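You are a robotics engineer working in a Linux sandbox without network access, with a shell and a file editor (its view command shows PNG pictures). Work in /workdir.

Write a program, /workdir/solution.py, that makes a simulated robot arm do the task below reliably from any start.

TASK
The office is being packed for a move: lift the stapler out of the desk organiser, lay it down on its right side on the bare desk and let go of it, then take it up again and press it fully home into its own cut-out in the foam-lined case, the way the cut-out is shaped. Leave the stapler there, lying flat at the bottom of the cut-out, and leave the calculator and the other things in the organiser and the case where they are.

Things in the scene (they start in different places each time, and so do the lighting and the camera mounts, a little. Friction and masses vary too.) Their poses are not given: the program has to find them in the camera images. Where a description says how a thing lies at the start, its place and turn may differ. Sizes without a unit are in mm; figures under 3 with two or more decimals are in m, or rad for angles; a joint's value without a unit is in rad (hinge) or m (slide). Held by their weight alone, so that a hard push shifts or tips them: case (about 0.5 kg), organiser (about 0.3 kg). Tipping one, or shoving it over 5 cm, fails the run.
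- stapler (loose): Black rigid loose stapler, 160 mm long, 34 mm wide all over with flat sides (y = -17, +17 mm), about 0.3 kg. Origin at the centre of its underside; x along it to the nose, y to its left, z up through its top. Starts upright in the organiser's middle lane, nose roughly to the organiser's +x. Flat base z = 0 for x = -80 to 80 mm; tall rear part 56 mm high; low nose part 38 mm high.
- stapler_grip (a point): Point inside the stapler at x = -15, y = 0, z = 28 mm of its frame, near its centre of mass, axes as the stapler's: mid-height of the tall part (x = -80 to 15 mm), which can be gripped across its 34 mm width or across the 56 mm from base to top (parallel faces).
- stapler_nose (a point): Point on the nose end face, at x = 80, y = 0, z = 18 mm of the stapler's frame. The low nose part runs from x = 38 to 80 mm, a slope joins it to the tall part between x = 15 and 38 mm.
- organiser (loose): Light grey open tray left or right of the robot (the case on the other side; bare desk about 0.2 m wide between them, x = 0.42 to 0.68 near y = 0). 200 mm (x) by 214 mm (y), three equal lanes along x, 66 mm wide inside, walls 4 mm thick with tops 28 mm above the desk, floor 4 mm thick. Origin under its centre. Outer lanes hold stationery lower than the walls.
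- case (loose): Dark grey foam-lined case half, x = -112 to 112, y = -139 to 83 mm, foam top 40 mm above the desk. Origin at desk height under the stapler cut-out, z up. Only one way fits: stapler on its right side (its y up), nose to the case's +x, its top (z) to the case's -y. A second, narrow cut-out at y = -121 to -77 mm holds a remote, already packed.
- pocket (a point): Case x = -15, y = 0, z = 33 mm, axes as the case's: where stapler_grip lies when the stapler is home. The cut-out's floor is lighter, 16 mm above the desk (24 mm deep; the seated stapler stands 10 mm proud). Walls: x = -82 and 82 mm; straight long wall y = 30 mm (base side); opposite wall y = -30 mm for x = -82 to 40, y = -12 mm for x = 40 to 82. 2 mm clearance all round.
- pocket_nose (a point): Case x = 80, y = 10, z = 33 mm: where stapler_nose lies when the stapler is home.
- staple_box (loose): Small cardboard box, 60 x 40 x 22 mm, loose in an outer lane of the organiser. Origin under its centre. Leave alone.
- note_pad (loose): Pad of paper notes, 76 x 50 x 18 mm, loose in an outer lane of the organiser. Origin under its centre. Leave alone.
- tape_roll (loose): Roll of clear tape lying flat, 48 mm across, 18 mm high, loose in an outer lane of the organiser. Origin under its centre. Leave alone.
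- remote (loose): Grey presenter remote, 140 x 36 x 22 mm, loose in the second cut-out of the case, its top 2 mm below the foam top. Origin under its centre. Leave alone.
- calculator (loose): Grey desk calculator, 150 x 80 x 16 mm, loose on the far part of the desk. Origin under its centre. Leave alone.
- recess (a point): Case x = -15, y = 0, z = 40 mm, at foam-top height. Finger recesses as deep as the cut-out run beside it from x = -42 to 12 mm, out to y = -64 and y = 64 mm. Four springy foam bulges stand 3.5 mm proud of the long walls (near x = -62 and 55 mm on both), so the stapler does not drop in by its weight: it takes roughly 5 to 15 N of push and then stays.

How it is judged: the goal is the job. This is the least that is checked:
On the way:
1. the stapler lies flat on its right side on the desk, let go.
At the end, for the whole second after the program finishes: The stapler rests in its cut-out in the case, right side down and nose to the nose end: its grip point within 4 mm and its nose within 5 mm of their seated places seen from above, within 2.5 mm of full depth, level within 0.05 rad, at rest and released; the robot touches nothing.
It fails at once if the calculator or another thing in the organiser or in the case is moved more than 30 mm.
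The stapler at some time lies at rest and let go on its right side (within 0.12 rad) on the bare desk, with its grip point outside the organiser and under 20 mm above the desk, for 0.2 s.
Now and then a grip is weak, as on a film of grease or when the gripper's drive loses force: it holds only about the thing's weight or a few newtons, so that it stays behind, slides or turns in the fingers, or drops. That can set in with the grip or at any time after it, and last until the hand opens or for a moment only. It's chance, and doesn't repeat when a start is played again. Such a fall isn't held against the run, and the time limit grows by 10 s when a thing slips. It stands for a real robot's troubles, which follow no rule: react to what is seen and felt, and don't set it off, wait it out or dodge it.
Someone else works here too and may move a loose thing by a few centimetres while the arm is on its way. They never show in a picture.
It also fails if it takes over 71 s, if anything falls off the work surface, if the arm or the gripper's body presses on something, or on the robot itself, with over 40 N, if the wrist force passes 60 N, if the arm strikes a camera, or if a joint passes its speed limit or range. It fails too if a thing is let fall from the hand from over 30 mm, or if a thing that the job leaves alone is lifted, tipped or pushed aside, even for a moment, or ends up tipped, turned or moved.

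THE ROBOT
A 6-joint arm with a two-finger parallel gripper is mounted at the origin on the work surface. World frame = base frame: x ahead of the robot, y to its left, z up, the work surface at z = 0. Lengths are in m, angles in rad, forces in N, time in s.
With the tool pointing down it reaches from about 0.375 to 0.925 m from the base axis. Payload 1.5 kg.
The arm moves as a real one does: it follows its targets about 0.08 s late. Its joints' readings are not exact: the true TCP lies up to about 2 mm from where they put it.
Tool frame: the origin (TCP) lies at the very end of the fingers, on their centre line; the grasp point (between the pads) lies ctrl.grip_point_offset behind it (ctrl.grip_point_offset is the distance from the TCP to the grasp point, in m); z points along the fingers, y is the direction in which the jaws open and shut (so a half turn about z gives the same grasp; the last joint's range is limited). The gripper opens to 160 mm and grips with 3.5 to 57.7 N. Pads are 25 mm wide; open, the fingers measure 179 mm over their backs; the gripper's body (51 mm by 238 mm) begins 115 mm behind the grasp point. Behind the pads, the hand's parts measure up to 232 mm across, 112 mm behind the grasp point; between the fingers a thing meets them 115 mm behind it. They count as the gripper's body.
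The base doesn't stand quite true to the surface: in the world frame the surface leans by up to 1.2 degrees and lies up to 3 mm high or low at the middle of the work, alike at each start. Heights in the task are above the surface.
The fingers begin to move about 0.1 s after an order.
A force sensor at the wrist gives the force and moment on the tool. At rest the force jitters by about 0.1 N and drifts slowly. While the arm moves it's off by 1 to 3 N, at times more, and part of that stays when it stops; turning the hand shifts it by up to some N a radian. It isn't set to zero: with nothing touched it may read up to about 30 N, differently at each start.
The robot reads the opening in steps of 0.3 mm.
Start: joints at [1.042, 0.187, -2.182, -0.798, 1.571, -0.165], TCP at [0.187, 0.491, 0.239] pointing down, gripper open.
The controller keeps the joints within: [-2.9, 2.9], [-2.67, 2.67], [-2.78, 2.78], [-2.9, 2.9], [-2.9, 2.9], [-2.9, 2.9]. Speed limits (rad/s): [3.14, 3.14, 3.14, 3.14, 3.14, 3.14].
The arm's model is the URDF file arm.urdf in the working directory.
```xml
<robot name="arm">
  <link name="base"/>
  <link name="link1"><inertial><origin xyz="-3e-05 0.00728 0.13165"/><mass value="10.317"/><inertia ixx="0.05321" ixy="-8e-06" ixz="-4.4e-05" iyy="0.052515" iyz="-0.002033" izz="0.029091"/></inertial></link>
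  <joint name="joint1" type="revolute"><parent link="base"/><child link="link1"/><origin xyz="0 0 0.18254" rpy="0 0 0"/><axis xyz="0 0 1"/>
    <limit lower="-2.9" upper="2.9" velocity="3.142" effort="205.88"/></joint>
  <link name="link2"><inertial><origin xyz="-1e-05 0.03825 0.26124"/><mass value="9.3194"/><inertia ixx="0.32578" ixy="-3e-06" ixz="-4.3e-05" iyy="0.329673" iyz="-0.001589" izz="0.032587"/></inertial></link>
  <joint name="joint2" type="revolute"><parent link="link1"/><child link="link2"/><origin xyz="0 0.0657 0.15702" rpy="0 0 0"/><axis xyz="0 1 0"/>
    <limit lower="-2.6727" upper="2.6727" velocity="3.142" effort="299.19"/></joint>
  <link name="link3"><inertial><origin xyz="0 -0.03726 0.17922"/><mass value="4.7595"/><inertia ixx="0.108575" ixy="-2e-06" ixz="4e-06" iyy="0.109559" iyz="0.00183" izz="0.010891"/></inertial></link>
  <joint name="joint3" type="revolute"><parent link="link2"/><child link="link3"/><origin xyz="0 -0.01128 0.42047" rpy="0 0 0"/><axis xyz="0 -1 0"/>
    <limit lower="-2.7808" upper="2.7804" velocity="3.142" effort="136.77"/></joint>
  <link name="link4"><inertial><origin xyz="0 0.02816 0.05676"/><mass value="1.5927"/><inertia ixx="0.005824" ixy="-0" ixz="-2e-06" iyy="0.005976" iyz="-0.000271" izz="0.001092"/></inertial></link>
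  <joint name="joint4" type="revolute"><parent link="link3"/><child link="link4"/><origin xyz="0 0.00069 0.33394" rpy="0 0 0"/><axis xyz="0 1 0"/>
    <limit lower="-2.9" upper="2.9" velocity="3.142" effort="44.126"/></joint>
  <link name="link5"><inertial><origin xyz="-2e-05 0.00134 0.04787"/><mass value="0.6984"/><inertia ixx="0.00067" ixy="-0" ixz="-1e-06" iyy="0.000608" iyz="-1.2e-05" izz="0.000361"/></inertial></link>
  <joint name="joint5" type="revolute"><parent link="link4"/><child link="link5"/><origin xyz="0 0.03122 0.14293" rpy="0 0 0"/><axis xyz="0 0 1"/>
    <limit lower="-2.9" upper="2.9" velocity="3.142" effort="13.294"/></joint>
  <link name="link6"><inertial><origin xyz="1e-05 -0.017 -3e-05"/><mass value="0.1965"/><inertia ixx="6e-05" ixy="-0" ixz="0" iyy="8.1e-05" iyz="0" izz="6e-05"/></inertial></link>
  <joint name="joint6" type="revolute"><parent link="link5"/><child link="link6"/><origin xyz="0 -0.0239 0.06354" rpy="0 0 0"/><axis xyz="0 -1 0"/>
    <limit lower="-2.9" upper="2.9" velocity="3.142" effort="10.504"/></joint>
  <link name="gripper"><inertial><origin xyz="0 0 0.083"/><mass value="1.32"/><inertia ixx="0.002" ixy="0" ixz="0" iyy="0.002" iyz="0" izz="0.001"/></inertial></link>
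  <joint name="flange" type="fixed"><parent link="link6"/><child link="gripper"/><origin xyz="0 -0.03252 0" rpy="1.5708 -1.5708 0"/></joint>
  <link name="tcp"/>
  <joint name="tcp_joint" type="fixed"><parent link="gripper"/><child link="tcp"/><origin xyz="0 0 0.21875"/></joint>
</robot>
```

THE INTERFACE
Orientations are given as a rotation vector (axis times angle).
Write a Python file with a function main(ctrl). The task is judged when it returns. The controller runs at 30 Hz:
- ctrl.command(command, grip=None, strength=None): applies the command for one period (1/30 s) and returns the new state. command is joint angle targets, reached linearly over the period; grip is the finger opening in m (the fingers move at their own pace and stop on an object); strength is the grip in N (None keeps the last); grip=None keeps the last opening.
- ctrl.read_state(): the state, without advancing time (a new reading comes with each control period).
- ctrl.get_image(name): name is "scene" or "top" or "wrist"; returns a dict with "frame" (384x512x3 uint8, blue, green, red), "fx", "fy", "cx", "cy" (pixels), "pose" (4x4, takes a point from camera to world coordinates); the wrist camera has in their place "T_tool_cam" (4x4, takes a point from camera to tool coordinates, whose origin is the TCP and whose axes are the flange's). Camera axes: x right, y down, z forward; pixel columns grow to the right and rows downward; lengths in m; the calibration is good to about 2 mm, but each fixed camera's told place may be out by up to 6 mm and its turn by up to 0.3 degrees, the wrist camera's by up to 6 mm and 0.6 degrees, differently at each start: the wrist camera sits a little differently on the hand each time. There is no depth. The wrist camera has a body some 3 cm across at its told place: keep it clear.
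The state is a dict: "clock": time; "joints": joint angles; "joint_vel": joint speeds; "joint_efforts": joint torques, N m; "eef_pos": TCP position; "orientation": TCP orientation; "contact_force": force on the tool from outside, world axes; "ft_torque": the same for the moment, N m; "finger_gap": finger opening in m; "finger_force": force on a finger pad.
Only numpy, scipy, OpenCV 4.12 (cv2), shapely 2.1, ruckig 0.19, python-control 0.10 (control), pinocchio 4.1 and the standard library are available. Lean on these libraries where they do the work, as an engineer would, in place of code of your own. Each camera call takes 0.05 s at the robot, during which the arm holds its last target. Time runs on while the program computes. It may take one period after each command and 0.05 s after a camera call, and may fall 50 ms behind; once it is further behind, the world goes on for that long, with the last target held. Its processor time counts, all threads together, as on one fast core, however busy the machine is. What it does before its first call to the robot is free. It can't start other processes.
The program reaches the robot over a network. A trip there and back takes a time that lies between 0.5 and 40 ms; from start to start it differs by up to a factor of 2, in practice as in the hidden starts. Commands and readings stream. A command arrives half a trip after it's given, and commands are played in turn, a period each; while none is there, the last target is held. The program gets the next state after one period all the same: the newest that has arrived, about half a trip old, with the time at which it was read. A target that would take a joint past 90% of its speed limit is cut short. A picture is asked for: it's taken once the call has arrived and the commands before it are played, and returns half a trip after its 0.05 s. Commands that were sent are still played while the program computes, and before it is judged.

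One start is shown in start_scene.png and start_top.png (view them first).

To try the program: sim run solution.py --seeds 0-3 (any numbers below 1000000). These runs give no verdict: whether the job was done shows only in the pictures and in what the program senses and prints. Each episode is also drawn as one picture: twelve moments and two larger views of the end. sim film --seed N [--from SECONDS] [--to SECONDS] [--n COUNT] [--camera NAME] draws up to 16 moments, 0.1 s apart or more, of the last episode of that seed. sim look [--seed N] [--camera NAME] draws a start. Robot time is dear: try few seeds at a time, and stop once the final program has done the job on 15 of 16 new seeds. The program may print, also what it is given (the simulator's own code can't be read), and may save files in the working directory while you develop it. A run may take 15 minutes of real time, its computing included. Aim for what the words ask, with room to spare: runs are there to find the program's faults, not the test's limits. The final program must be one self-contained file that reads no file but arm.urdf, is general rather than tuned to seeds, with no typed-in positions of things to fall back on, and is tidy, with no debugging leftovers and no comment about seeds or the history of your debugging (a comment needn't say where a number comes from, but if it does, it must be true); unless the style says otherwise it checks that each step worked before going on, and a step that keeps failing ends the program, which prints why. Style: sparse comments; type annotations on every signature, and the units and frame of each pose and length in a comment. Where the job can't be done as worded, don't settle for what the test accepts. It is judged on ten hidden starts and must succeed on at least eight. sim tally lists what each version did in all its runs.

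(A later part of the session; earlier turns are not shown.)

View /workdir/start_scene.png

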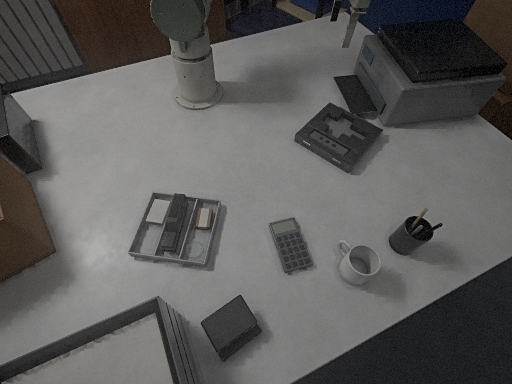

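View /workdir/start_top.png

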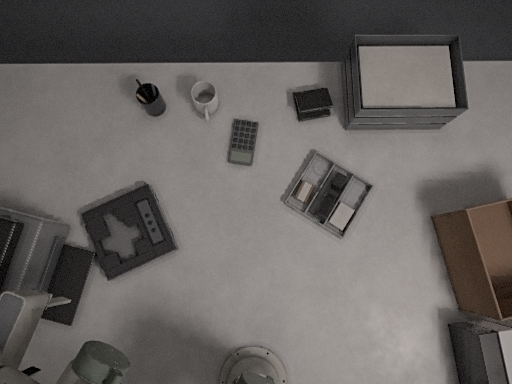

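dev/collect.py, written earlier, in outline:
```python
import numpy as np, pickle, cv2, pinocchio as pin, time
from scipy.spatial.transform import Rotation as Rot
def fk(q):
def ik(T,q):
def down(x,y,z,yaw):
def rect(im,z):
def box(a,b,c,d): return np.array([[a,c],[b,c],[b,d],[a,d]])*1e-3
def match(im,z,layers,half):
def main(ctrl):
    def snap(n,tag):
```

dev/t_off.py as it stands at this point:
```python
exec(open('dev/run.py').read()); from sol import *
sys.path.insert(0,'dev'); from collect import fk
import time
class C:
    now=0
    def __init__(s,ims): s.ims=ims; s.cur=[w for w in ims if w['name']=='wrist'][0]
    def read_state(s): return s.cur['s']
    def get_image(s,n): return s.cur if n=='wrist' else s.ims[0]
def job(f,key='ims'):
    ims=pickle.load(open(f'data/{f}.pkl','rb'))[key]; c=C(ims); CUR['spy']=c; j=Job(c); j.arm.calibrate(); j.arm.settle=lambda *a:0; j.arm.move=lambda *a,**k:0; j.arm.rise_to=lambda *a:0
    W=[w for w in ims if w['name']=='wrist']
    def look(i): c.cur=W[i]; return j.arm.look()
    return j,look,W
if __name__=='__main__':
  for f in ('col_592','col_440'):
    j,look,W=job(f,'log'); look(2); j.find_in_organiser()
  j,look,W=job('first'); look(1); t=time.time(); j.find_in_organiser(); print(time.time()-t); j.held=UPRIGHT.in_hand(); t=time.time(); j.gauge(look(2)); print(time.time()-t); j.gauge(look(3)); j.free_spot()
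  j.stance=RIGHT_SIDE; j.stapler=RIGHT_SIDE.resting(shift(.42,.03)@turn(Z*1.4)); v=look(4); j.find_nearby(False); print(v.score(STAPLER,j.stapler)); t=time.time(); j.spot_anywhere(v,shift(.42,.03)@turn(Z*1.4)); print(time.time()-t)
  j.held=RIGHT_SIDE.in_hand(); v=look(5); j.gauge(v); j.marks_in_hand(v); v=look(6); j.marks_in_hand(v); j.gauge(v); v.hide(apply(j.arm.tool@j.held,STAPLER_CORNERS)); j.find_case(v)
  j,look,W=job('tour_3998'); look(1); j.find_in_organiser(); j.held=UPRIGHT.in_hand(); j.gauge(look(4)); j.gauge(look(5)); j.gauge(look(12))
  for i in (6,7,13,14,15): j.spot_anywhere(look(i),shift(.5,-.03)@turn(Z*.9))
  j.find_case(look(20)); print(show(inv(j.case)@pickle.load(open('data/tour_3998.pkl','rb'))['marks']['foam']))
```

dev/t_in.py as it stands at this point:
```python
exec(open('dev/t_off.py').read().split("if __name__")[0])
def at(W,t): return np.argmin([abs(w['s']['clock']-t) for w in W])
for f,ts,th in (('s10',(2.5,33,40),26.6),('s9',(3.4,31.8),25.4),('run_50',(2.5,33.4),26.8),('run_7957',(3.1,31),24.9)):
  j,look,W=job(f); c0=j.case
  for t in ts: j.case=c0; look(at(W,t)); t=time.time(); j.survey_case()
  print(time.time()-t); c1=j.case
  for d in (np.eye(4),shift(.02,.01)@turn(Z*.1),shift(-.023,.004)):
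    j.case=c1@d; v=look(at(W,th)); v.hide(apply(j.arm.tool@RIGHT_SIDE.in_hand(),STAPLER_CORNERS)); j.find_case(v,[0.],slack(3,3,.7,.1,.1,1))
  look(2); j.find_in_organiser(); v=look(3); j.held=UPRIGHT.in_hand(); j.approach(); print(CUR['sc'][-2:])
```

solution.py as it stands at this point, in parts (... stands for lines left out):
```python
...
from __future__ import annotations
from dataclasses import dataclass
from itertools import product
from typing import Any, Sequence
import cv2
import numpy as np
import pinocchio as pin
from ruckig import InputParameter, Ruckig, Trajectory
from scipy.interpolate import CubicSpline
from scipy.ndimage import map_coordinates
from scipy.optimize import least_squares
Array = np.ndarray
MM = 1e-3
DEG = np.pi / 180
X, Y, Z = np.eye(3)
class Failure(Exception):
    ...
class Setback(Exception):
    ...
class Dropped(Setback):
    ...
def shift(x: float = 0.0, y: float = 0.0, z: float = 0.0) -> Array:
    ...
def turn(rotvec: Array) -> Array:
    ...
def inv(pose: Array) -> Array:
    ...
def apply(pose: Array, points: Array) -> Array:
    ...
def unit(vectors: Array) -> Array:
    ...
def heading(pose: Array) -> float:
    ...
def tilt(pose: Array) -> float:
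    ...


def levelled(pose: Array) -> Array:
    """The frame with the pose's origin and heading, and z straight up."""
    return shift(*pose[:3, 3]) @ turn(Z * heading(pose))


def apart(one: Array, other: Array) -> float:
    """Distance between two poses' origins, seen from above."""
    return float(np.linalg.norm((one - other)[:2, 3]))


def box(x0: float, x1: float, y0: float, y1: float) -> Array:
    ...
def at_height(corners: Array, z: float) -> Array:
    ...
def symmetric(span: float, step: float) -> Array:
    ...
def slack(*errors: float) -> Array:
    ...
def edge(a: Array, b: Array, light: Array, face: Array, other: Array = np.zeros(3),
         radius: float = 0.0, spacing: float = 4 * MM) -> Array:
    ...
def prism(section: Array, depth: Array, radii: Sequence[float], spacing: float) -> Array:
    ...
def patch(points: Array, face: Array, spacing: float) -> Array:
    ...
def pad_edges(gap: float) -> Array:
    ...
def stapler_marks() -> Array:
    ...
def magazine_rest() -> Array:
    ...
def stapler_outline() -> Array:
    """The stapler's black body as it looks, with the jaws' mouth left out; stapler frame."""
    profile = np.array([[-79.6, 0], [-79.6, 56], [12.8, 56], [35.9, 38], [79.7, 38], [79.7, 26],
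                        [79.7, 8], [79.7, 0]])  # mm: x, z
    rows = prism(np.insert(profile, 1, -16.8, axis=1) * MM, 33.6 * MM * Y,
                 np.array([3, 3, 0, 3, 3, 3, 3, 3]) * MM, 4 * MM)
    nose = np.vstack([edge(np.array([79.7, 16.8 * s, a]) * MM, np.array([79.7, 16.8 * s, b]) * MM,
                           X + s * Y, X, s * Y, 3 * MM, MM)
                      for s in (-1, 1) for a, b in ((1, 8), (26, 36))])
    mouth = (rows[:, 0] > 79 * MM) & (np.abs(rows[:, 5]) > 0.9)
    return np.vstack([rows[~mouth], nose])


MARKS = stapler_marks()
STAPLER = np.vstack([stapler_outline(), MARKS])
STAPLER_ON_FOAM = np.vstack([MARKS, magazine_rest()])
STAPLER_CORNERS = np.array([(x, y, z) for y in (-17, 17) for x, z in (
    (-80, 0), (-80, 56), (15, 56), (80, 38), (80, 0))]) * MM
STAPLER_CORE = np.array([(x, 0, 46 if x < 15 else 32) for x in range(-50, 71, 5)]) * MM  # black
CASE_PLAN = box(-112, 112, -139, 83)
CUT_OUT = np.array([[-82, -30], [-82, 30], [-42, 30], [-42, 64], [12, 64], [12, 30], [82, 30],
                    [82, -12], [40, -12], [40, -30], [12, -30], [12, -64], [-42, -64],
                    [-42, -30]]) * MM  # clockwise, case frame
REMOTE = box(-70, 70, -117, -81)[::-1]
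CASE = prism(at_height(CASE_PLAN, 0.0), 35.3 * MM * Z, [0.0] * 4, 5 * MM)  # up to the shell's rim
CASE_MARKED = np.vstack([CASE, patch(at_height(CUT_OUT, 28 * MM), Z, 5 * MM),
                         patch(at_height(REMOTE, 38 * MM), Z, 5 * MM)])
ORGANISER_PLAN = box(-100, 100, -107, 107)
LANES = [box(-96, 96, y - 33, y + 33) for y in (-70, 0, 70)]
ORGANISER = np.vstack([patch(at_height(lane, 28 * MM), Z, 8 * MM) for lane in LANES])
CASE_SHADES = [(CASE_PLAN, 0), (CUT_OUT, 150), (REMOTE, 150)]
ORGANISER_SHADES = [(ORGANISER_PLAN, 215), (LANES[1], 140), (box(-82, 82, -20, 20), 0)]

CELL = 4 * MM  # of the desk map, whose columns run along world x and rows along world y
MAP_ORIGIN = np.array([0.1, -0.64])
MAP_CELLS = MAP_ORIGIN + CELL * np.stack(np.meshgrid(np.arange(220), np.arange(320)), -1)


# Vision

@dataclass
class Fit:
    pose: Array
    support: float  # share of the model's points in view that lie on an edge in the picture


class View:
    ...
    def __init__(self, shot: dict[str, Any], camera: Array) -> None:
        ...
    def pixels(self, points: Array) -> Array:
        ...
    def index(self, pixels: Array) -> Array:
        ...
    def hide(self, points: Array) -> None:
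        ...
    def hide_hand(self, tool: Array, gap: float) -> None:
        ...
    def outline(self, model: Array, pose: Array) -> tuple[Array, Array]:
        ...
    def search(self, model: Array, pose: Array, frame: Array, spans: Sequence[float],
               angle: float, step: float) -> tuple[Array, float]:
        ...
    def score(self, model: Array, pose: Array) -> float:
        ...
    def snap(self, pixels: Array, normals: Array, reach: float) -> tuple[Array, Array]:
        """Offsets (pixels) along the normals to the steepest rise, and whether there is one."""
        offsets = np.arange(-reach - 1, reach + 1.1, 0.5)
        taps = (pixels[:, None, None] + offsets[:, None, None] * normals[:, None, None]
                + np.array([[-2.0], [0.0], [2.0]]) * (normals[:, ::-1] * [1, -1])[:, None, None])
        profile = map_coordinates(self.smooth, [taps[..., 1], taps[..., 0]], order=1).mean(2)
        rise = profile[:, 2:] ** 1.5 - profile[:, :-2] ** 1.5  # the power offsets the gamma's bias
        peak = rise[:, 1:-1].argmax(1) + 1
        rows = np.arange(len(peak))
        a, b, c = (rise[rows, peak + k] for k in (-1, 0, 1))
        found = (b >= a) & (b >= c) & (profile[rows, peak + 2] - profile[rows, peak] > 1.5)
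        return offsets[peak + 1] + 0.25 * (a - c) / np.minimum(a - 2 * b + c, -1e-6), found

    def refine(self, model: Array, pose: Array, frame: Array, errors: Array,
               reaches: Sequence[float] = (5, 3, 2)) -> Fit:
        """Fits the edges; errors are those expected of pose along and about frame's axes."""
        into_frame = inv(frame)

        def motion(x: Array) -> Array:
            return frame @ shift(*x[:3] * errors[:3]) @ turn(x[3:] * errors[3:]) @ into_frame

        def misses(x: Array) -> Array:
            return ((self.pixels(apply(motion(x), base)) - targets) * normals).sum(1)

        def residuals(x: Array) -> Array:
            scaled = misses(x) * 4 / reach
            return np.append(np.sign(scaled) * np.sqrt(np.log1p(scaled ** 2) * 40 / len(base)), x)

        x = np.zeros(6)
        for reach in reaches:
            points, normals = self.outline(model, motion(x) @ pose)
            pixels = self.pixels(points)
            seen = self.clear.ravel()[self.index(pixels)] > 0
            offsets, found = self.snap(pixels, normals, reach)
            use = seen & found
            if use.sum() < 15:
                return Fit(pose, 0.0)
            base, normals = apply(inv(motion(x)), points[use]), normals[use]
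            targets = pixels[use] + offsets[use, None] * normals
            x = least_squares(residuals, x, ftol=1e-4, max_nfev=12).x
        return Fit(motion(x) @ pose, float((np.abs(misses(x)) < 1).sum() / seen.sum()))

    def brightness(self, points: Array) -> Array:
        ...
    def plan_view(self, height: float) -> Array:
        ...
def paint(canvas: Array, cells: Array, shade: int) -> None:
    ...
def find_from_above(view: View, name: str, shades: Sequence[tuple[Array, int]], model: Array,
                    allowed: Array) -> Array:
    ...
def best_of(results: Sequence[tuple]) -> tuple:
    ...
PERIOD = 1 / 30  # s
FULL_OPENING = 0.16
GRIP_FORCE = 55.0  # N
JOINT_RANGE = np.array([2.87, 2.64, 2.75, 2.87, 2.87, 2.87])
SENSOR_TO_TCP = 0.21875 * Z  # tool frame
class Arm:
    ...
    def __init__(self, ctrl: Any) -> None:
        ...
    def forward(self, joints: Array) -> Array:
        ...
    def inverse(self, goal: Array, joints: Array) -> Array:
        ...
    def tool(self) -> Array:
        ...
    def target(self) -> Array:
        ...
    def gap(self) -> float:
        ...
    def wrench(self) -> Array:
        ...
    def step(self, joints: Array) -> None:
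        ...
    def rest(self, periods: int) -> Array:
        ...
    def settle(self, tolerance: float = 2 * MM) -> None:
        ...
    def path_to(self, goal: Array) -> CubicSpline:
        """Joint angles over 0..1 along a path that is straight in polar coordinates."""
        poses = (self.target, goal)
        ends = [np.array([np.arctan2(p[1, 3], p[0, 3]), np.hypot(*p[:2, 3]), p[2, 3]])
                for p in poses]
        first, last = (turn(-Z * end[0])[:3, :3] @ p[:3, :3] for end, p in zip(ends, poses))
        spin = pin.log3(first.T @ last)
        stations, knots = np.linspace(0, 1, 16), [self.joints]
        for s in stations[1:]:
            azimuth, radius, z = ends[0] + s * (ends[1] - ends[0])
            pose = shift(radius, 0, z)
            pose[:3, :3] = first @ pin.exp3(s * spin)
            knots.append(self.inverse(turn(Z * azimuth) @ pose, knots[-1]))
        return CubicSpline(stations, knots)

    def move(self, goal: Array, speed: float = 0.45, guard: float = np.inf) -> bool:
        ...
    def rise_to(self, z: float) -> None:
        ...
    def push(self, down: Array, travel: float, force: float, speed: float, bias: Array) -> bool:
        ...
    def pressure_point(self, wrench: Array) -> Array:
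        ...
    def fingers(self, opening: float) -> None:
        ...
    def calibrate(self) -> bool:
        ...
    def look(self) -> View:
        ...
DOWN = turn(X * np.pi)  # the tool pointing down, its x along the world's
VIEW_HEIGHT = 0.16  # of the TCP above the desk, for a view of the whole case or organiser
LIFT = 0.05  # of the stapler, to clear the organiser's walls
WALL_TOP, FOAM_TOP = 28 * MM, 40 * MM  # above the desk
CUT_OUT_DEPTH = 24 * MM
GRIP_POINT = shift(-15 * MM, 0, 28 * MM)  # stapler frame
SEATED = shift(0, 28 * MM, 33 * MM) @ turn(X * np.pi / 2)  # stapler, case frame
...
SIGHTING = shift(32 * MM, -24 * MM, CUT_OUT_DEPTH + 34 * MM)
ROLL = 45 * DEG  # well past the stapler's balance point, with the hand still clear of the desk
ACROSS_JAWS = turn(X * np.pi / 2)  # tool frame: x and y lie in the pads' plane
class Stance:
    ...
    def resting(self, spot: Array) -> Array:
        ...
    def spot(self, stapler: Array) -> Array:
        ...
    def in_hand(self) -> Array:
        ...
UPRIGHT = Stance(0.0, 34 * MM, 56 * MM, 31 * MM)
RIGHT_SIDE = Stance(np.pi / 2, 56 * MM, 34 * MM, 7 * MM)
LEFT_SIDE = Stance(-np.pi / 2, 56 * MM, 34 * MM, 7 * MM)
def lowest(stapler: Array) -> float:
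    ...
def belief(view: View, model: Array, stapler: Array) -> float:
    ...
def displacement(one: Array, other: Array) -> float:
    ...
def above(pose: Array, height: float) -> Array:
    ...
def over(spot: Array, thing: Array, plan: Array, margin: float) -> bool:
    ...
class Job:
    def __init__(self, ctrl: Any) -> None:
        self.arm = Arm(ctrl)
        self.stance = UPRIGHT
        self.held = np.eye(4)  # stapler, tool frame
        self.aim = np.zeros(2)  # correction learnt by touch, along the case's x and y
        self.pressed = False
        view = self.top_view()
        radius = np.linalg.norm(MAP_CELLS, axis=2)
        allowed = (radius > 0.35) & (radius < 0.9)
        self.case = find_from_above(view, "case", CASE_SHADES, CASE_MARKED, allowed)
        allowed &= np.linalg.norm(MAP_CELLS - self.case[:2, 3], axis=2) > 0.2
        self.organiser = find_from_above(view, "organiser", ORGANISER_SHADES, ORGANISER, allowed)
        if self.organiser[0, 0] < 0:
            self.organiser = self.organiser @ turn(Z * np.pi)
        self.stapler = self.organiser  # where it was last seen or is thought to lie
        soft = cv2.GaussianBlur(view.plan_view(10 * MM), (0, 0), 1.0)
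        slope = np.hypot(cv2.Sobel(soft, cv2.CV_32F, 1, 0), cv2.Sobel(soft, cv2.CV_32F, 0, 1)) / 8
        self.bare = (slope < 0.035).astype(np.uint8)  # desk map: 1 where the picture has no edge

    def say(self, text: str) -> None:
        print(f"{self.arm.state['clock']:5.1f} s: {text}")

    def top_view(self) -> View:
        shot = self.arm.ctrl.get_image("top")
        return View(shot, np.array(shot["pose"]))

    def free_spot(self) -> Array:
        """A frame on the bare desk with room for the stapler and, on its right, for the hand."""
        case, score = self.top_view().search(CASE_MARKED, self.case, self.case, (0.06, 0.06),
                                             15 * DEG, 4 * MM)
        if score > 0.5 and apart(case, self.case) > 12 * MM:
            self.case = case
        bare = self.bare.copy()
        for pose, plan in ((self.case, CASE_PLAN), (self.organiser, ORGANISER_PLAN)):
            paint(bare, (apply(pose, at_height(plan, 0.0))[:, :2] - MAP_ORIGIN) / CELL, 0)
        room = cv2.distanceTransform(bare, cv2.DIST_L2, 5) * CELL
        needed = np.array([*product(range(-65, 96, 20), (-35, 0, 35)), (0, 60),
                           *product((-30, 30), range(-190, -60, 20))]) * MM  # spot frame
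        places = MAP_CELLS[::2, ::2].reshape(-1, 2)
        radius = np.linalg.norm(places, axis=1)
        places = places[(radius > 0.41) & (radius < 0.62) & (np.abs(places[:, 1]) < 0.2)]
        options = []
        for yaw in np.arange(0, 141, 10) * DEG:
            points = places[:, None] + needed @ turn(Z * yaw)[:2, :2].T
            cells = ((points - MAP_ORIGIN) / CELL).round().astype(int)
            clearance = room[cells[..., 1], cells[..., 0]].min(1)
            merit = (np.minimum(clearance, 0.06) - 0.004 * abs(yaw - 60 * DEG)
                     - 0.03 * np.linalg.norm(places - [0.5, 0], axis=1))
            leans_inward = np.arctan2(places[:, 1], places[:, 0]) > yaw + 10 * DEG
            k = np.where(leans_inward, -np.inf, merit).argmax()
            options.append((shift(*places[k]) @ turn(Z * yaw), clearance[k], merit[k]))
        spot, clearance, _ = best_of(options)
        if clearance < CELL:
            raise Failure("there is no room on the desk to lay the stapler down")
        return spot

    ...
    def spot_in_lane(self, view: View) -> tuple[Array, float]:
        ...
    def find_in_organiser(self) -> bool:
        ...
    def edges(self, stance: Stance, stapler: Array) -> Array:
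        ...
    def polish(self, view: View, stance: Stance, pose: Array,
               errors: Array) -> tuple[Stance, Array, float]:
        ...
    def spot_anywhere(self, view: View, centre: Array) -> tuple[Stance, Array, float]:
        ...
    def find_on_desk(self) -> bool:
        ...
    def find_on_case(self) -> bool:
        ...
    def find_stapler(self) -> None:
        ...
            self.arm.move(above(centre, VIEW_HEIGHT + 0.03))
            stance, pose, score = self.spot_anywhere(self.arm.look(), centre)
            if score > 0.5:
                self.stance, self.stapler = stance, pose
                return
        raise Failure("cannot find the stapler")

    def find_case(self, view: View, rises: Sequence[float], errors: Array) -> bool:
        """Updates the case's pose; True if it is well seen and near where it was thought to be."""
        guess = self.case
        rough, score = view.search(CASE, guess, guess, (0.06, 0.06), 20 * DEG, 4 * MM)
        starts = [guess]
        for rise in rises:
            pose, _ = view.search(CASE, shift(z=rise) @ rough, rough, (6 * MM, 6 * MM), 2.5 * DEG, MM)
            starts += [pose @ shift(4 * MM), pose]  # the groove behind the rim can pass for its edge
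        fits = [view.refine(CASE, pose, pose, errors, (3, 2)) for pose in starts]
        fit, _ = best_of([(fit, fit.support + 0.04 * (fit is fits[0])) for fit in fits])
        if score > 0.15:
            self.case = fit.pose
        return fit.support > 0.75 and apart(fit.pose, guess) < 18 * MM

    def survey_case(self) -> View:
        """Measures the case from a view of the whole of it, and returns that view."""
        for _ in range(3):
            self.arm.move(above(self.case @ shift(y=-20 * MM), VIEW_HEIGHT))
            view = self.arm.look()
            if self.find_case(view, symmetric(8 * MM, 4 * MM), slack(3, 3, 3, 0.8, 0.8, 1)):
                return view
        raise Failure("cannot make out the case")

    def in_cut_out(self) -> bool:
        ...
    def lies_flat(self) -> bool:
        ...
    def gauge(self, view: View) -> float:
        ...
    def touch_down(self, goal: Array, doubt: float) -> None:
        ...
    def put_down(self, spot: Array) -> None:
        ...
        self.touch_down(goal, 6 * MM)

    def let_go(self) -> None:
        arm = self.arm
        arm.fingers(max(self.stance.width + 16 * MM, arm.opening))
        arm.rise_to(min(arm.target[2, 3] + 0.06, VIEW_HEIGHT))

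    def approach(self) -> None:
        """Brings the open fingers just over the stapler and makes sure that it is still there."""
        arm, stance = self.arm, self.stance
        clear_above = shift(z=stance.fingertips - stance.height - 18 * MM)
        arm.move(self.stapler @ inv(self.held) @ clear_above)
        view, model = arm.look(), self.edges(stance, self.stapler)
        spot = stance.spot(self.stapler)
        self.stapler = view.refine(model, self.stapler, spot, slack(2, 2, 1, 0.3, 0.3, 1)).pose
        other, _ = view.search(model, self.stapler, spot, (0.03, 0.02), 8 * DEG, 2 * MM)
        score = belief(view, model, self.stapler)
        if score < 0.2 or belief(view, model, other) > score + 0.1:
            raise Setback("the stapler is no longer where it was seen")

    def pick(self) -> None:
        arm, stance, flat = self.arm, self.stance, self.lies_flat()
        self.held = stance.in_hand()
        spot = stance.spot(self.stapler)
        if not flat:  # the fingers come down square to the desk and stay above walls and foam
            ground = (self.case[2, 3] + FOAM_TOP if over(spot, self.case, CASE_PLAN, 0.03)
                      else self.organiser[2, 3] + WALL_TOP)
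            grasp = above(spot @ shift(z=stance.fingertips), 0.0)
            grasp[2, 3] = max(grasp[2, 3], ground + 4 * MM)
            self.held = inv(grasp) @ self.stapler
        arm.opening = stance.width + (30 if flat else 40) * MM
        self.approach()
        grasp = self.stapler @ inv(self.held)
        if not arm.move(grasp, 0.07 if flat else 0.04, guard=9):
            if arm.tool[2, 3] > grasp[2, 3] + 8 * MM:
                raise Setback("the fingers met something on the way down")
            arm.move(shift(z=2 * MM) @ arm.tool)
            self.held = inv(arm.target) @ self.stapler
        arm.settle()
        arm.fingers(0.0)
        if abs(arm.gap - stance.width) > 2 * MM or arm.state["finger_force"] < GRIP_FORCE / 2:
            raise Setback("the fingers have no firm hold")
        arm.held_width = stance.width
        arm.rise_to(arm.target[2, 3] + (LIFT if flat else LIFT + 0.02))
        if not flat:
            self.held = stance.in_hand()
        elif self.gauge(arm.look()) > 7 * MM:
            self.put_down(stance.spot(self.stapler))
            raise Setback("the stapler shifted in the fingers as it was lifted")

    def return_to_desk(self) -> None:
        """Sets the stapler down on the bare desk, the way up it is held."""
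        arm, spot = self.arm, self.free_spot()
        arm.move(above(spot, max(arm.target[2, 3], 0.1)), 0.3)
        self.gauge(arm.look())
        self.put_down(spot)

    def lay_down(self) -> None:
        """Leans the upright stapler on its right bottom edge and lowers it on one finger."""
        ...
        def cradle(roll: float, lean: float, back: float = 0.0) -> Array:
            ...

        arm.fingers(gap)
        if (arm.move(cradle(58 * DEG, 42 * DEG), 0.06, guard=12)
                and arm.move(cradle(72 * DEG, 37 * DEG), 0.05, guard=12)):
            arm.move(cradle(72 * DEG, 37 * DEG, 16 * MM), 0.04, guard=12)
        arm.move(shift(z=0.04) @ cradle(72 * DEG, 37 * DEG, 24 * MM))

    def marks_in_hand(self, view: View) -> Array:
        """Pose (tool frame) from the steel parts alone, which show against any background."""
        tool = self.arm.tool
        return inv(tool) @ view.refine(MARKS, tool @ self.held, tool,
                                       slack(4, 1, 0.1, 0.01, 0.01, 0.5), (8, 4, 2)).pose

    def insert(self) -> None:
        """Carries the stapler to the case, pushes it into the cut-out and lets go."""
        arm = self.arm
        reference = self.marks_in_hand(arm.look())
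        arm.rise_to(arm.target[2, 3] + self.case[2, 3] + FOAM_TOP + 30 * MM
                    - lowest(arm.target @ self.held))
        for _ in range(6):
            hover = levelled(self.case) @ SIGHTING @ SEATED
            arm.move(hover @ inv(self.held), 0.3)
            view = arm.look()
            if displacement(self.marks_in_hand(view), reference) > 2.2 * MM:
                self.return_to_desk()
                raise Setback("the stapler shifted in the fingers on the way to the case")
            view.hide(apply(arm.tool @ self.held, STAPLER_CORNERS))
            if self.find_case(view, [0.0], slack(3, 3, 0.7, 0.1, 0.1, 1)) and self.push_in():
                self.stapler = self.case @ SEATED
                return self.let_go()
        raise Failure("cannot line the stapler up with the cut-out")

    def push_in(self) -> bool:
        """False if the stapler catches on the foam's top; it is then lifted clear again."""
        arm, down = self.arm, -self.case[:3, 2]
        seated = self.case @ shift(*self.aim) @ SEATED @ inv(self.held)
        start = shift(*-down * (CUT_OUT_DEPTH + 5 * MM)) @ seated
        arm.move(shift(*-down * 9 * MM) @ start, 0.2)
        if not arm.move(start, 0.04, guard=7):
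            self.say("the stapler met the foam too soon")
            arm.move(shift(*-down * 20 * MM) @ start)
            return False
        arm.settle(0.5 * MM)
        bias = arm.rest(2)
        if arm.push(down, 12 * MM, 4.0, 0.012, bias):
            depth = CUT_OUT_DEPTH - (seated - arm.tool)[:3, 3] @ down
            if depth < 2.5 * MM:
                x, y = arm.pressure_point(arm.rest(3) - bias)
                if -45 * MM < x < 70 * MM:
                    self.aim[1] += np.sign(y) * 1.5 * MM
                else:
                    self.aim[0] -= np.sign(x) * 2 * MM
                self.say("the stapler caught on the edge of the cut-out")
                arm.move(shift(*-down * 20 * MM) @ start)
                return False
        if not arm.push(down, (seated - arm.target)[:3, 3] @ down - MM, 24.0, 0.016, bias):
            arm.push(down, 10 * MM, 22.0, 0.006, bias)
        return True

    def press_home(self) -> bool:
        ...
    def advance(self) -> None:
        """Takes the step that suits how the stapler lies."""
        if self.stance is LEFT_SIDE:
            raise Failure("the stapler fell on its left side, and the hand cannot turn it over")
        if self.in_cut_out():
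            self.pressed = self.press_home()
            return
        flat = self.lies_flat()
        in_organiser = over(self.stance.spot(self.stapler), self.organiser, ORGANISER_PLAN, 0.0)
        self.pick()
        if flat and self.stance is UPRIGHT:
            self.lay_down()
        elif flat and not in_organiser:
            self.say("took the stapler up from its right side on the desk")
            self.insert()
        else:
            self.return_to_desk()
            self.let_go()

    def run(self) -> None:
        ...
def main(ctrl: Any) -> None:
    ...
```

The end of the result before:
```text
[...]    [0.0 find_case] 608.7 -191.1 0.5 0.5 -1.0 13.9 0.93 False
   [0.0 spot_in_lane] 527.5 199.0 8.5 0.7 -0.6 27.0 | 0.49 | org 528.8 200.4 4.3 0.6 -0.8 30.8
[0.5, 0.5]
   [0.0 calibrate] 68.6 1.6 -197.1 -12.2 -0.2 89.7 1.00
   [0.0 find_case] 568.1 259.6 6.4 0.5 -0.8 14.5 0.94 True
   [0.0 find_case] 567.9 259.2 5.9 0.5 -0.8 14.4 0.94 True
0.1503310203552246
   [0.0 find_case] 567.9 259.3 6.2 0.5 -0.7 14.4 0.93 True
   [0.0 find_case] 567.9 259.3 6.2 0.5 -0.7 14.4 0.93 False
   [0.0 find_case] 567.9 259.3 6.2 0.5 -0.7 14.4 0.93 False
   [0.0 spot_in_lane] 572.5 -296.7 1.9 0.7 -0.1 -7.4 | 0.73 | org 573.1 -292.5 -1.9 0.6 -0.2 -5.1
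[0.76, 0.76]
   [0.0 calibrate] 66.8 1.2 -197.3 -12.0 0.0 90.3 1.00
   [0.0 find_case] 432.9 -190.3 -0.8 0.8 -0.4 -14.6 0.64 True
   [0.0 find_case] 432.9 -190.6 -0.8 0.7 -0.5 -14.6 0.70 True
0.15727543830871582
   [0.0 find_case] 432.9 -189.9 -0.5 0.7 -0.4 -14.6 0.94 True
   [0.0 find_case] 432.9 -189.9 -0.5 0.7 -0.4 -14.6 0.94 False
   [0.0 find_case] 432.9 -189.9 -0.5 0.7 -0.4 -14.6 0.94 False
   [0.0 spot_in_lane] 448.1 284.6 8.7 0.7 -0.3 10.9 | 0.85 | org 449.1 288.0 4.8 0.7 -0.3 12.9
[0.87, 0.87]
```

```bash
cd /workdir; cat > dev/inj.py <<'E'
exec(open('dev/run.py').read().replace('def main(','def base('))
cfg=json.load(open('dev/inj.json')); st={}
def hook(spy,grip,strength):
    for k,(fn,delay) in enumerate(cfg.get('drop',[])):
        if fn in CUR and k not in st and spy.now>CUR[fn]+delay: st[k]=spy.now; print('   INJECT',spy.now)
        if k in st and spy.now<st[k]+cfg.get('dur',.3) and grip==0: return CUR['job'].stance.width+cfg.get('open',.002),strength
    return grip,strength
oi=S.Job.__init__
def init(self,c): oi(self,c); self.aim=np.array(cfg.get('aim',[0,0]))*1e-3
S.Job.__init__=init
def main(ctrl): base(ctrl,hook)
E
F='pick\]\|insert\]\|lay_down\]\|calibrate\]\|marks_in'
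echo '{"drop":[["lay_down",0.9]],"aim":[-4.5,0]}' > dev/inj.json; sim run dev/inj.py --seeds 11 | grep -v "$F"
echo '{"aim":[4,3.5]}' > dev/inj.json; sim run dev/inj.py --seeds 12 | grep -v "$F"
```

```text
seed 11: ran (14.82 s, 1.99 s of it while the program computed)
  peaks (forces smoothed over 0.04 s; joint_speed as a share of its limit): {'wrist_N': 5.53, 'joint_speed': 0.3}
  printed:
       [2.4 find_case] 516.0 245.5 5.3 0.7 -0.2 -24.6 0.94 True
       [4.8 spot_in_lane] 394.2 -378.7 -1.2 0.3 -0.4 -20.2 | 0.86 | org 399.6 -378.1 -5.2 0.2 -0.5 -21.6
       [4.8 find_stapler] 0.0 380.1 -373.5 -1.3 0.3 -0.4 -20.2
       [9.0 gauge] 14.7 -0.2 31.6 180.0 -0.2 0.0 d=0.8 sc 0.67 F=55
       [9.0 free_spot] 476.0 -80.0 0.0 0.0 0.0 60.0
       INJECT 9.9
     10.5 s: the stapler slipped out of the fingers
       [12.7 spot_anywhere] -1.6 433.6 -201.7 -0.7 0.7 -0.4 1.0 0.84
       [12.7 find_stapler] -1.6 433.6 -201.7 -0.7 0.7 -0.4 1.0
    stopped: the stapler fell on its left side, and the hand cannot turn it over
    data/run_6462.pkl
seed 11 drawn, picture: /workdir/pics/film_18_11.png
1 run
seed 12: stopped at 71.00 s: out of time (71.0 s, 2.94 s of it while the program computed)
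  peaks (forces smoothed over 0.04 s; joint_speed as a share of its limit): {'wrist_N': 27.01, 'joint_speed': 0.5}
  printed:
       [3.2 find_case] 423.0 -208.5 -1.0 0.9 -0.6 -17.1 0.68 True
       [5.7 spot_in_lane] 607.7 254.8 9.2 0.9 0.5 -46.8 | 0.61 | org 607.4 265.9 5.7 0.9 0.3 -43.7
       [5.7 find_stapler] 0.0 597.4 265.7 9.4 0.9 0.5 -46.8
       [9.7 gauge] 15.0 -0.1 30.7 180.0 -0.0 0.2 d=0.5 sc 0.58 F=55
       [9.7 free_spot] 420.0 56.0 0.0 0.0 0.0 60.0
       [12.4 gauge] 14.9 -0.1 30.6 179.9 -0.4 0.2 d=0.8 sc 0.60 F=55
       [20.6 find_stapler] 1.6 417.7 56.8 2.4 0.7 -0.2 58.9
       [24.6 gauge] 15.1 -28.2 -10.4 -89.9 0.6 0.0 d=1.2 sc 0.59 F=55
     24.7 s: took the stapler up from its right side on the desk
       [27.0 find_case] 423.0 -208.5 -0.8 0.9 -0.6 -17.1 0.92 True
     29.2 s: the stapler caught on the edge of the cut-out
       [29.7 push_in] 5.3 3.6 49.0 -0.1 -0.3 0.0
       [30.5 find_case] 422.9 -208.5 -0.8 1.0 -0.6 -17.1 0.91 True
     32.7 s: the stapler caught on the edge of the cut-out
       [33.2 push_in] 5.1 2.8 49.0 0.0 -0.2 0.1
       [34.0 find_case] 422.9 -208.5 -0.8 1.0 -0.6 -17.1 0.93 True
     36.3 s: the stapler caught on the edge of the cut-out
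       [36.9 push_in] 5.6 0.6 50.2 -0.1 -0.3 0.0
       [37.7 find_case] 422.8 -208.5 -0.7 1.0 -0.6 -17.1 0.92 True
     40.0 s: the stapler caught on the edge of the cut-out
       [40.6 push_in] 5.4 -0.8 49.9 -0.1 -0.2 0.0
       [41.4 find_case] 422.8 -208.5 -0.7 1.0 -0.6 -17.1 0.93 True
       [46.7 push_in] 2.6 -1.0 0.8 -0.3 -0.9 0.1
       [49.0 find_case] 418.9 -209.6 -7.1 1.0 -1.4 -17.1 0.66 True
       [49.0 find_on_case] 6.0 1.9 5.7 0.0 -0.0 -0.2 (True, [1.0, 1.0, 0.93, 0.99, 0.89])
       [49.0 find_stapler] 1.6 410.3 -205.3 14.4 1.0 -1.4 -17.3
     57.7 s: pressed: the ends stand [7.2 4.8] mm above home
       [58.8 find_case] 418.9 -209.7 -7.0 1.0 -1.5 -17.1 0.92 True
       [58.8 find_on_case] 6.1 1.7 5.0 0.1 0.1 -0.2 (True, [1.0, 1.0, 0.93, 1.0, 0.9])
       [58.8 find_stapler] 1.6 410.3 -205.6 13.8 1.1 -1.3 -17.3
     67.4 s: pressed: the ends stand [7.2 4.6] mm above home
       [68.6 find_case] 418.8 -209.8 -7.1 0.9 -1.4 -17.0 0.91 True
       [68.6 find_on_case] 6.0 1.7 5.0 0.1 0.2 -0.2 (True, [1.0, 1.0, 0.92, 0.99, 0.9])
       [68.6 find_stapler] 1.6 410.2 -205.7 13.8 1.0 -1.2 -17.3
    data/run_8147.pkl
seed 12 drawn, picture: /workdir/pics/film_19_12.png
1 run
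```

```bash
cd /workdir; cp data/run_8147.pkl data/s12.pkl; python3 - <<'E'
import pickle,numpy as np,sys
sys.path.insert(0,'dev'); from collect import fk
np.set_printoptions(precision=2,suppress=True)
d=pickle.load(open('data/s12.pkl','rb')); S=[s for _,_,s in d['tr']]
for t1 in (29.2,32.7,36.3,40.0):
  b=[s for s in S if t1-1.05<s['clock']<t1-.85]; bF=np.mean([s['contact_force'] for s in b],0); bM=np.mean([s['ft_torque'] for s in b],0)
  for s in [s for s in S if t1-.3<s['clock']<t1+.01][::2]:
    R=fk(s['joints'])[:3,:3]; F=R.T@(s['contact_force']-bF); M=R.T@(s['ft_torque']-bM); m=M-np.cross([0,0,.21875],F)
    print(round(s['clock'],2),(s['eef_pos'][2]*1e3).round(1),F,np.array([-m[1]/F[2],m[0]/F[2]])*1e3)
  print()
E
```

```text
28.91 48.7 [-0.22 -0.26 -0.17] [214.68 281.59]
28.98 47.9 [ 0.02 -0.24 -0.33] [-25.35 185.95]
29.04 46.9 [-0.09 -0.23 -0.47] [66.65 90.66]
29.11 46.4 [-2.08 -1.13 -7.84] [-56.62 -21.92]
29.18 46.3 [-10.36  -2.46 -22.53] [-30.44 -28.75]

32.41 48.7 [-0.21 -0.27 -0.14] [405.12 334.75]
32.48 47.8 [-0.19 -0.07 -0.37] [151.55  78.97]
32.54 46.9 [-0.18 -0.4  -0.15] [175.95 634.8 ]
32.61 46.3 [-1.86 -0.89 -6.08] [-53.59 -15.87]
32.67 46.1 [ -9.18  -1.94 -19.24] [-23.71 -25.86]

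36.01 47.4 [-0.04 -0.15 -0.49] [86.65 72.18]
36.08 46.5 [-0.   -0.09 -0.74] [19.73 45.06]
36.14 45.6 [-0.31 -0.34 -1.35] [36.03 35.18]
36.21 45.1 [-1.86 -0.4  -4.54] [51.07 -6.3 ]
36.27 44.5 [-3.84 -0.52 -7.43] [ 61.64 -13.95]

39.71 46.4 [-0.08 -0.04 -0.44] [46.06 21.88]
39.77 45.6 [-0.03  0.21 -0.23] [  60.12 -168.23]
39.84 44.8 [-0.72 -0.14 -1.53] [ 72.15 -12.79]
39.91 44.3 [-2.72 -0.33 -4.6 ] [ 70.77 -14.09]
39.98 43.7 [-5.29 -0.28 -8.1 ] [ 82.58 -25.21]
```

```bash
cd /workdir; python3 - <<'E'
exec(open('dev/ed.py').read())
rep('''that lie on an edge in the picture
''','''that lie on an edge in the picture
    contrast: float  # mean step of brightness at those points
''')
rep("return Fit(pose, 0.0)","return Fit(pose, 0.0, 0.0)")
rep('''and whether there is one."""''','''and its height (0 if none)."""''')
rep('''        found = (b >= a) & (b >= c) & (profile[rows, peak + 2] - profile[rows, peak] > 1.5)
        return offsets[peak + 1] + 0.25 * (a - c) / np.minimum(a - 2 * b + c, -1e-6), found
''','''        steps = (profile[rows, peak + 2] - profile[rows, peak]) * ((b >= a) & (b >= c))
        return offsets[peak + 1] + 0.25 * (a - c) / np.minimum(a - 2 * b + c, -1e-6), steps
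''')
rep('''            offsets, found = self.snap(pixels, normals, reach)
            use = seen & found
''','''            offsets, steps = self.snap(pixels, normals, reach)
            use = seen & (steps > 1.5)
''')
rep('''        return Fit(motion(x) @ pose, float((np.abs(misses(x)) < 1).sum() / seen.sum()))
''','''        hits = np.abs(misses(x)) < 1
        return Fit(motion(x) @ pose, hits.sum() / seen.sum(), steps[use][hits].sum() / seen.sum())
''')
between('    def find_case(','    def survey_case(','''    def find_case(self, view: View) -> bool:
        """Updates the case's pose; True if it is well seen and near where it was thought to be."""
        guess = self.case
        if self.surveyed:  # it can only have slid on the desk
            rises, errors = [0.0], slack(3, 3, 0.7, 0.1, 0.1, 1)
            fit = view.refine(CASE, guess, guess, errors, (3, 2))
            if fit.support > 0.85:
                self.case = fit.pose
                return True
        else:
            rises, errors = symmetric(9 * MM, 3 * MM), slack(3, 3, 3, 0.8, 0.8, 1)
        rough, score = view.search(CASE, guess, guess, (0.06, 0.06), 20 * DEG, 4 * MM)
        if score < 0.15:
            return False
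        starts = [view.search(CASE, shift(z=rise) @ rough, rough, (6 * MM, 6 * MM), 2.5 * DEG, MM)[0]
                  for rise in rises]
        fit = max((view.refine(CASE, pose @ shift(x), pose, errors, (3, 2))
                   for pose, x in product(starts, (-4 * MM, 0.0, 4 * MM))),
                  key=lambda fit: fit.contrast * fit.support)
        # In shadow, the groove behind the front rim can be a stronger edge than the rim's own.
        ahead = view.refine(CASE, fit.pose @ shift(4 * MM), fit.pose, errors, (3, 2))
        if ahead.support > max(fit.support - 0.04, 0.85):
            fit = ahead
        self.case = fit.pose
        return fit.support > 0.75 and apart(fit.pose, guess) < 18 * MM

''')
rep('''            if self.find_case(view, symmetric(8 * MM, 4 * MM), slack(3, 3, 3, 0.8, 0.8, 1)):
''','''            if self.find_case(view):
                self.surveyed = True
''')
rep("self.find_case(view, [0.0], slack(3, 3, 0.7, 0.1, 0.1, 1))","self.find_case(view)")
rep("        self.pressed = False\n","        self.surveyed = False  # whether the case's height and tilt are known\n        self.pressed = False\n")
between("                if -45 * MM < x","                self.say(\"the stapler caught",'''                self.aim[0] -= np.sign(x) * 2 * MM * (abs(x) > 45 * MM)
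                self.aim[1] += np.sign(y) * 1.5 * MM * (abs(y) > 20 * MM or abs(x) <= 45 * MM)
''')
# path: yaw never crosses the last joint's stop
between('''        first, last = (turn(-Z''','''        return CubicSpline''','''        leans = [(turn(-Z * heading(p)) @ p)[:3, :3] for p in poses]
        spin = pin.log3(leans[0].T @ leans[1])
        stations, knots = np.linspace(0, 1, 16), [self.joints]
        for s in stations[1:]:
            azimuth, radius, z, yaw = ends[0] + s * (ends[1] - ends[0])
            pose = turn(Z * azimuth) @ shift(radius, 0, z) @ turn(Z * yaw)
            pose[:3, :3] = pose[:3, :3] @ leans[0] @ pin.exp3(s * spin)
            knots.append(self.inverse(pose, knots[-1]))
''')
rep('''        ends = [np.array([np.arctan2(p[1, 3], p[0, 3]), np.hypot(*p[:2, 3]), p[2, 3]])
                for p in poses]
''','''        ends = [polar(pose) for pose in poses]
''')
rep('''def apart(''','''def polar(pose: Array) -> Array:
    """Azimuth, radius and height about the robot's base, and heading relative to the azimuth."""
    azimuth = np.arctan2(pose[1, 3], pose[0, 3])
    return np.array([azimuth, np.hypot(*pose[:2, 3]), pose[2, 3], heading(turn(-Z * azimuth) @ pose)])


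def apart(''')
rep("def free_spot(self) -> Array:","def free_spot(self, yaws: Array = np.arange(0, 141, 10) * DEG) -> Array:")
rep("for yaw in np.arange(0, 141, 10) * DEG:\n            points","for yaw in yaws:\n            points")
rep('''    def return_to_desk(self) -> None:
        """Sets the stapler down on the bare desk, the way up it is held."""
        arm, spot = self.arm, self.free_spot()
''','''    def return_to_desk(self, spot: Array) -> None:
        """Sets the stapler down on a frame on the bare desk, the way up it is held."""
        arm = self.arm
''')
rep("self.return_to_desk()","self.return_to_desk(self.free_spot())",2)
between('''        arm.fingers(0.0)
        if abs(arm.gap''','''        arm.rise_to(arm.target[2, 3] + (LIFT''','''        self.grip()
''')
rep('''    def approach(''','''    def grip(self) -> None:
        arm, width = self.arm, self.stance.width
        arm.fingers(0.0)
        if abs(arm.gap - width) > 2 * MM or arm.state["finger_force"] < GRIP_FORCE / 2:
            raise Setback("the fingers have no firm hold")
        arm.held_width = width

    def approach(''')
rep('''    def marks_in_hand(''','''    def turn_over(self) -> None:
        """Takes the stapler from its left side to its right in two quarter turns, end over end."""
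        arm, spot = self.arm, self.free_spot(np.arange(60, 121, 10) * DEG)
        self.return_to_desk(spot @ shift(30 * MM) @ turn(Z * np.pi))
        quarter = turn(-Y * np.pi / 2)
        centre = levelled(arm.tool @ self.held @ GRIP_POINT)
        slant = turn(Y * np.pi / 4) @ DOWN @ shift(z=arm.ctrl.grip_point_offset)
        # The pads sit off centre, on the side that is or will be uppermost, to clear the desk.
        for offset, rise in ((shift(z=7 * MM), 48 * MM), (shift(7 * MM), -48 * MM)):
            lying = arm.tool @ self.held
            arm.fingers(LEFT_SIDE.width + 20 * MM)
            arm.move(centre @ offset @ slant)
            arm.settle()
            self.held = inv(arm.tool) @ lying
            self.grip()
            lift = shift(z=64 * MM + min(rise, 0.0))
            arm.move(lift @ centre @ offset @ slant)
            arm.move(lift @ centre @ quarter @ offset @ slant)
            centre = shift(z=rise) @ centre
            self.touch_down(centre @ quarter @ offset @ slant, 6 * MM)
        self.stance, self.stapler = RIGHT_SIDE, RIGHT_SIDE.resting(spot)

    def marks_in_hand(''')
rep('''        if self.stance is LEFT_SIDE:
            raise Failure("the stapler fell on its left side, and the hand cannot turn it over")
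''','')
rep('''        if flat and self.stance is UPRIGHT:
            self.lay_down()
''','''        if self.stance is LEFT_SIDE:
            self.say("turning the stapler over from its left side")
            self.turn_over()
            self.let_go()
        elif flat and self.stance is UPRIGHT:
            self.lay_down()
''')
save()
E
cat > dev/t_in.py <<'E'
exec(open('dev/t_off.py').read().split("if __name__")[0])
def at(W,t): return np.argmin([abs(w['s']['clock']-t) for w in W])
for f,ts,th in (('s12',(3.2,49,58.8),27),('s10',(2.5,33,40),26.6),('s9',(3.4,31.8),25.4),('run_50',(2.5,33.4),26.8),('run_7957',(3.1,31),24.9),('run_7419',(2.5,32.5),26.5)):
  j,look,W=job(f); c0=j.case
  for t in ts: j.case=c0; j.surveyed=False; look(at(W,t)); t=time.time(); j.survey_case()
  print(time.time()-t); c1=j.case
  for d in (np.eye(4),shift(.02,.01)@turn(Z*.1),shift(-.023,.004)):
    j.case=c1@d; v=look(at(W,th)); v.hide(apply(j.arm.tool@RIGHT_SIDE.in_hand(),STAPLER_CORNERS)); j.find_case(v)
E
python3 dev/t_in.py;F='pick\]\|insert\]\|lay_down\]\|calibrate\]\|marks_in'
echo '{"drop":[["lay_down",0.9]],"aim":[-4.5,0]}' > dev/inj.json; sim run dev/inj.py --seeds 11 | grep -v "$F"
```

```text
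   [0.0 calibrate] 65.4 -0.4 -194.4 -12.2 0.2 90.0 1.00
   [0.0 find_case] 423.0 -208.5 -1.0 0.9 -0.6 -17.1 0.50 True
   [0.0 find_case] 423.3 -208.6 -0.6 1.0 -0.8 -17.1 0.41 True
   [0.0 find_case] 423.3 -208.7 -0.6 0.9 -0.8 -17.1 0.49 True
0.2998483180999756
   [0.0 find_case] 423.1 -208.5 -0.8 0.9 -0.8 -17.1 0.90 True
   [0.0 find_case] 423.1 -208.5 -0.8 0.9 -0.8 -17.1 0.59 False
   [0.0 find_case] 423.1 -208.5 -0.8 0.9 -0.8 -17.1 0.59 False
   [0.0 calibrate] 70.5 3.2 -201.4 -12.2 0.2 90.3 1.00
   [0.0 find_case] 556.5 279.3 6.6 1.1 -0.1 -18.6 0.72 True
   [0.0 find_case] 556.5 278.8 6.4 1.2 0.1 -18.7 0.76 True
   [0.0 find_case] 556.4 278.9 6.4 1.1 0.0 -18.6 0.81 True
0.34374284744262695
   [0.0 find_case] 556.4 278.7 6.6 1.1 -0.0 -18.7 0.94 True
   [0.0 find_case] 556.4 278.7 6.6 1.1 -0.0 -18.7 0.68 False
   [0.0 find_case] 556.4 278.7 6.6 1.1 -0.0 -18.7 0.68 False
   [0.0 calibrate] 67.5 -2.9 -196.6 -12.4 -0.0 90.0 1.00
   [0.0 find_case] 609.6 -190.9 0.6 0.5 -1.0 13.9 0.60 True
   [0.0 find_case] 609.3 -191.2 0.3 0.5 -1.1 13.8 0.77 True
0.33069658279418945
   [0.0 find_case] 608.7 -191.1 0.5 0.5 -1.0 13.9 0.93 True
   [0.0 find_case] 608.7 -191.1 0.5 0.5 -1.0 13.9 0.74 False
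   [0.0 find_case] 608.7 -191.1 0.5 0.5 -1.0 13.9 0.74 False
   [0.0 calibrate] 68.6 1.6 -197.1 -12.2 -0.2 89.7 1.00
   [0.0 find_case] 568.1 259.6 6.4 0.5 -0.8 14.5 0.53 True
   [0.0 find_case] 567.9 259.2 5.9 0.5 -0.8 14.4 0.53 True
0.3158133029937744
   [0.0 find_case] 567.9 259.4 6.2 0.5 -0.8 14.4 0.93 True
   [0.0 find_case] 567.9 259.4 6.2 0.5 -0.8 14.4 0.67 False
   [0.0 find_case] 567.9 259.4 6.2 0.5 -0.8 14.4 0.67 False
   [0.0 calibrate] 66.8 1.2 -197.3 -12.0 0.0 90.3 1.00
   [0.0 find_case] 432.9 -190.3 -0.9 0.7 -0.4 -14.6 0.58 True
   [0.0 find_case] 432.9 -190.6 -0.8 0.7 -0.5 -14.6 0.52 True
0.32470107078552246
   [0.0 find_case] 432.9 -189.9 -0.5 0.7 -0.4 -14.6 0.94 True
   [0.0 find_case] 432.9 -189.9 -0.5 0.7 -0.4 -14.6 0.68 False
   [0.0 find_case] 432.9 -189.9 -0.5 0.7 -0.4 -14.6 0.68 False
   [0.0 calibrate] 67.3 -2.4 -194.0 -12.1 0.2 90.3 1.00
   [0.0 find_case] 532.7 263.0 5.8 0.8 -0.4 -7.0 0.57 True
   [0.0 find_case] 532.5 262.9 5.5 0.8 -0.4 -7.0 0.59 True
0.33324551582336426
   [0.0 find_case] 532.7 262.9 5.9 0.8 -0.4 -7.1 0.92 True
   [0.0 find_case] 532.7 262.9 5.9 0.8 -0.4 -7.1 0.70 False
   [0.0 find_case] 532.7 262.9 5.9 0.8 -0.4 -7.1 0.69 False
seed 11: ran (69.01 s, 2.91 s of it while the program computed)
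  peaks (forces smoothed over 0.04 s; joint_speed as a share of its limit): {'wrist_N': 30.76, 'joint_speed': 0.51}
  printed:
       [2.4 find_case] 516.1 245.5 5.3 0.6 -0.2 -24.6 0.57 True
       [4.9 spot_in_lane] 394.3 -378.7 -1.2 0.3 -0.5 -20.2 | 0.86 | org 399.7 -378.1 -5.4 0.2 -0.7 -21.7
       [4.9 find_stapler] 0.0 380.3 -373.5 -1.3 0.3 -0.5 -20.2
       [9.0 gauge] 14.7 -0.2 31.4 180.0 -0.3 0.0 d=0.9 sc 0.67 F=55
       [9.0 free_spot] 476.0 -80.0 0.0 0.0 0.0 60.0
       INJECT 9.95
     10.5 s: the stapler slipped out of the fingers
       [12.8 spot_anywhere] -1.6 433.9 -202.1 -0.6 0.6 -0.2 0.9 0.86
       [12.8 find_stapler] -1.6 433.9 -202.1 -0.6 0.6 -0.2 0.9
       [17.5 gauge] 14.8 27.9 -9.5 89.9 -0.9 -0.1 d=2.0 sc 0.61 F=54
     17.6 s: turning the stapler over from its left side
       [17.5 free_spot] 476.0 -80.0 0.0 0.0 0.0 60.0
       [20.0 gauge] 14.9 27.7 -9.6 89.8 -0.2 0.0 d=1.2 sc 0.62 F=54
       [22.6 put_down] 
       [42.4 find_stapler] 1.6 492.8 -52.7 1.3 0.0 -0.1 59.7
       [46.2 gauge] 14.8 -28.6 -9.7 -90.0 -0.4 -0.1 d=1.2 sc 0.62 F=55
     46.3 s: took the stapler up from its right side on the desk
       [49.0 find_case] 516.2 245.5 5.6 0.6 -0.1 -24.7 0.91 True
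     51.2 s: the stapler caught on the edge of the cut-out
       [51.7 push_in] -3.4 1.3 50.5 0.2 -0.3 -0.0
       [52.7 find_case] 516.1 245.5 5.5 0.6 -0.1 -24.7 0.91 True
       [57.9 push_in] -1.0 0.1 -0.2 0.5 -0.5 0.1
       [60.0 find_case] 516.0 245.4 5.3 0.7 -0.1 -24.7 0.94 True
       [60.0 find_on_case] -1.8 -0.4 -0.2 0.0 -0.2 0.0 (True, [0.99, 0.89, 0.92, 0.98, 0.86])
       [60.0 find_stapler] 1.6 500.5 251.9 21.0 0.7 -0.2 -24.6
     66.2 s: pressed: the ends stand [ 0.1 -0. ] mm above home
       [67.4 find_case] 516.1 245.3 5.2 0.7 -0.1 -24.7 0.94 True
       [67.4 find_on_case] -1.8 -0.4 -0.3 0.0 -0.3 -0.0 (True, [1.0, 0.89, 0.92, 0.98, 0.87])
       [67.4 find_stapler] 1.6 500.5 251.7 20.8 0.7 -0.4 -24.7
     67.5 s: the stapler is home
    data/run_6462.pkl
seed 11 drawn, picture: /workdir/pics/film_20_11.png
1 run
```

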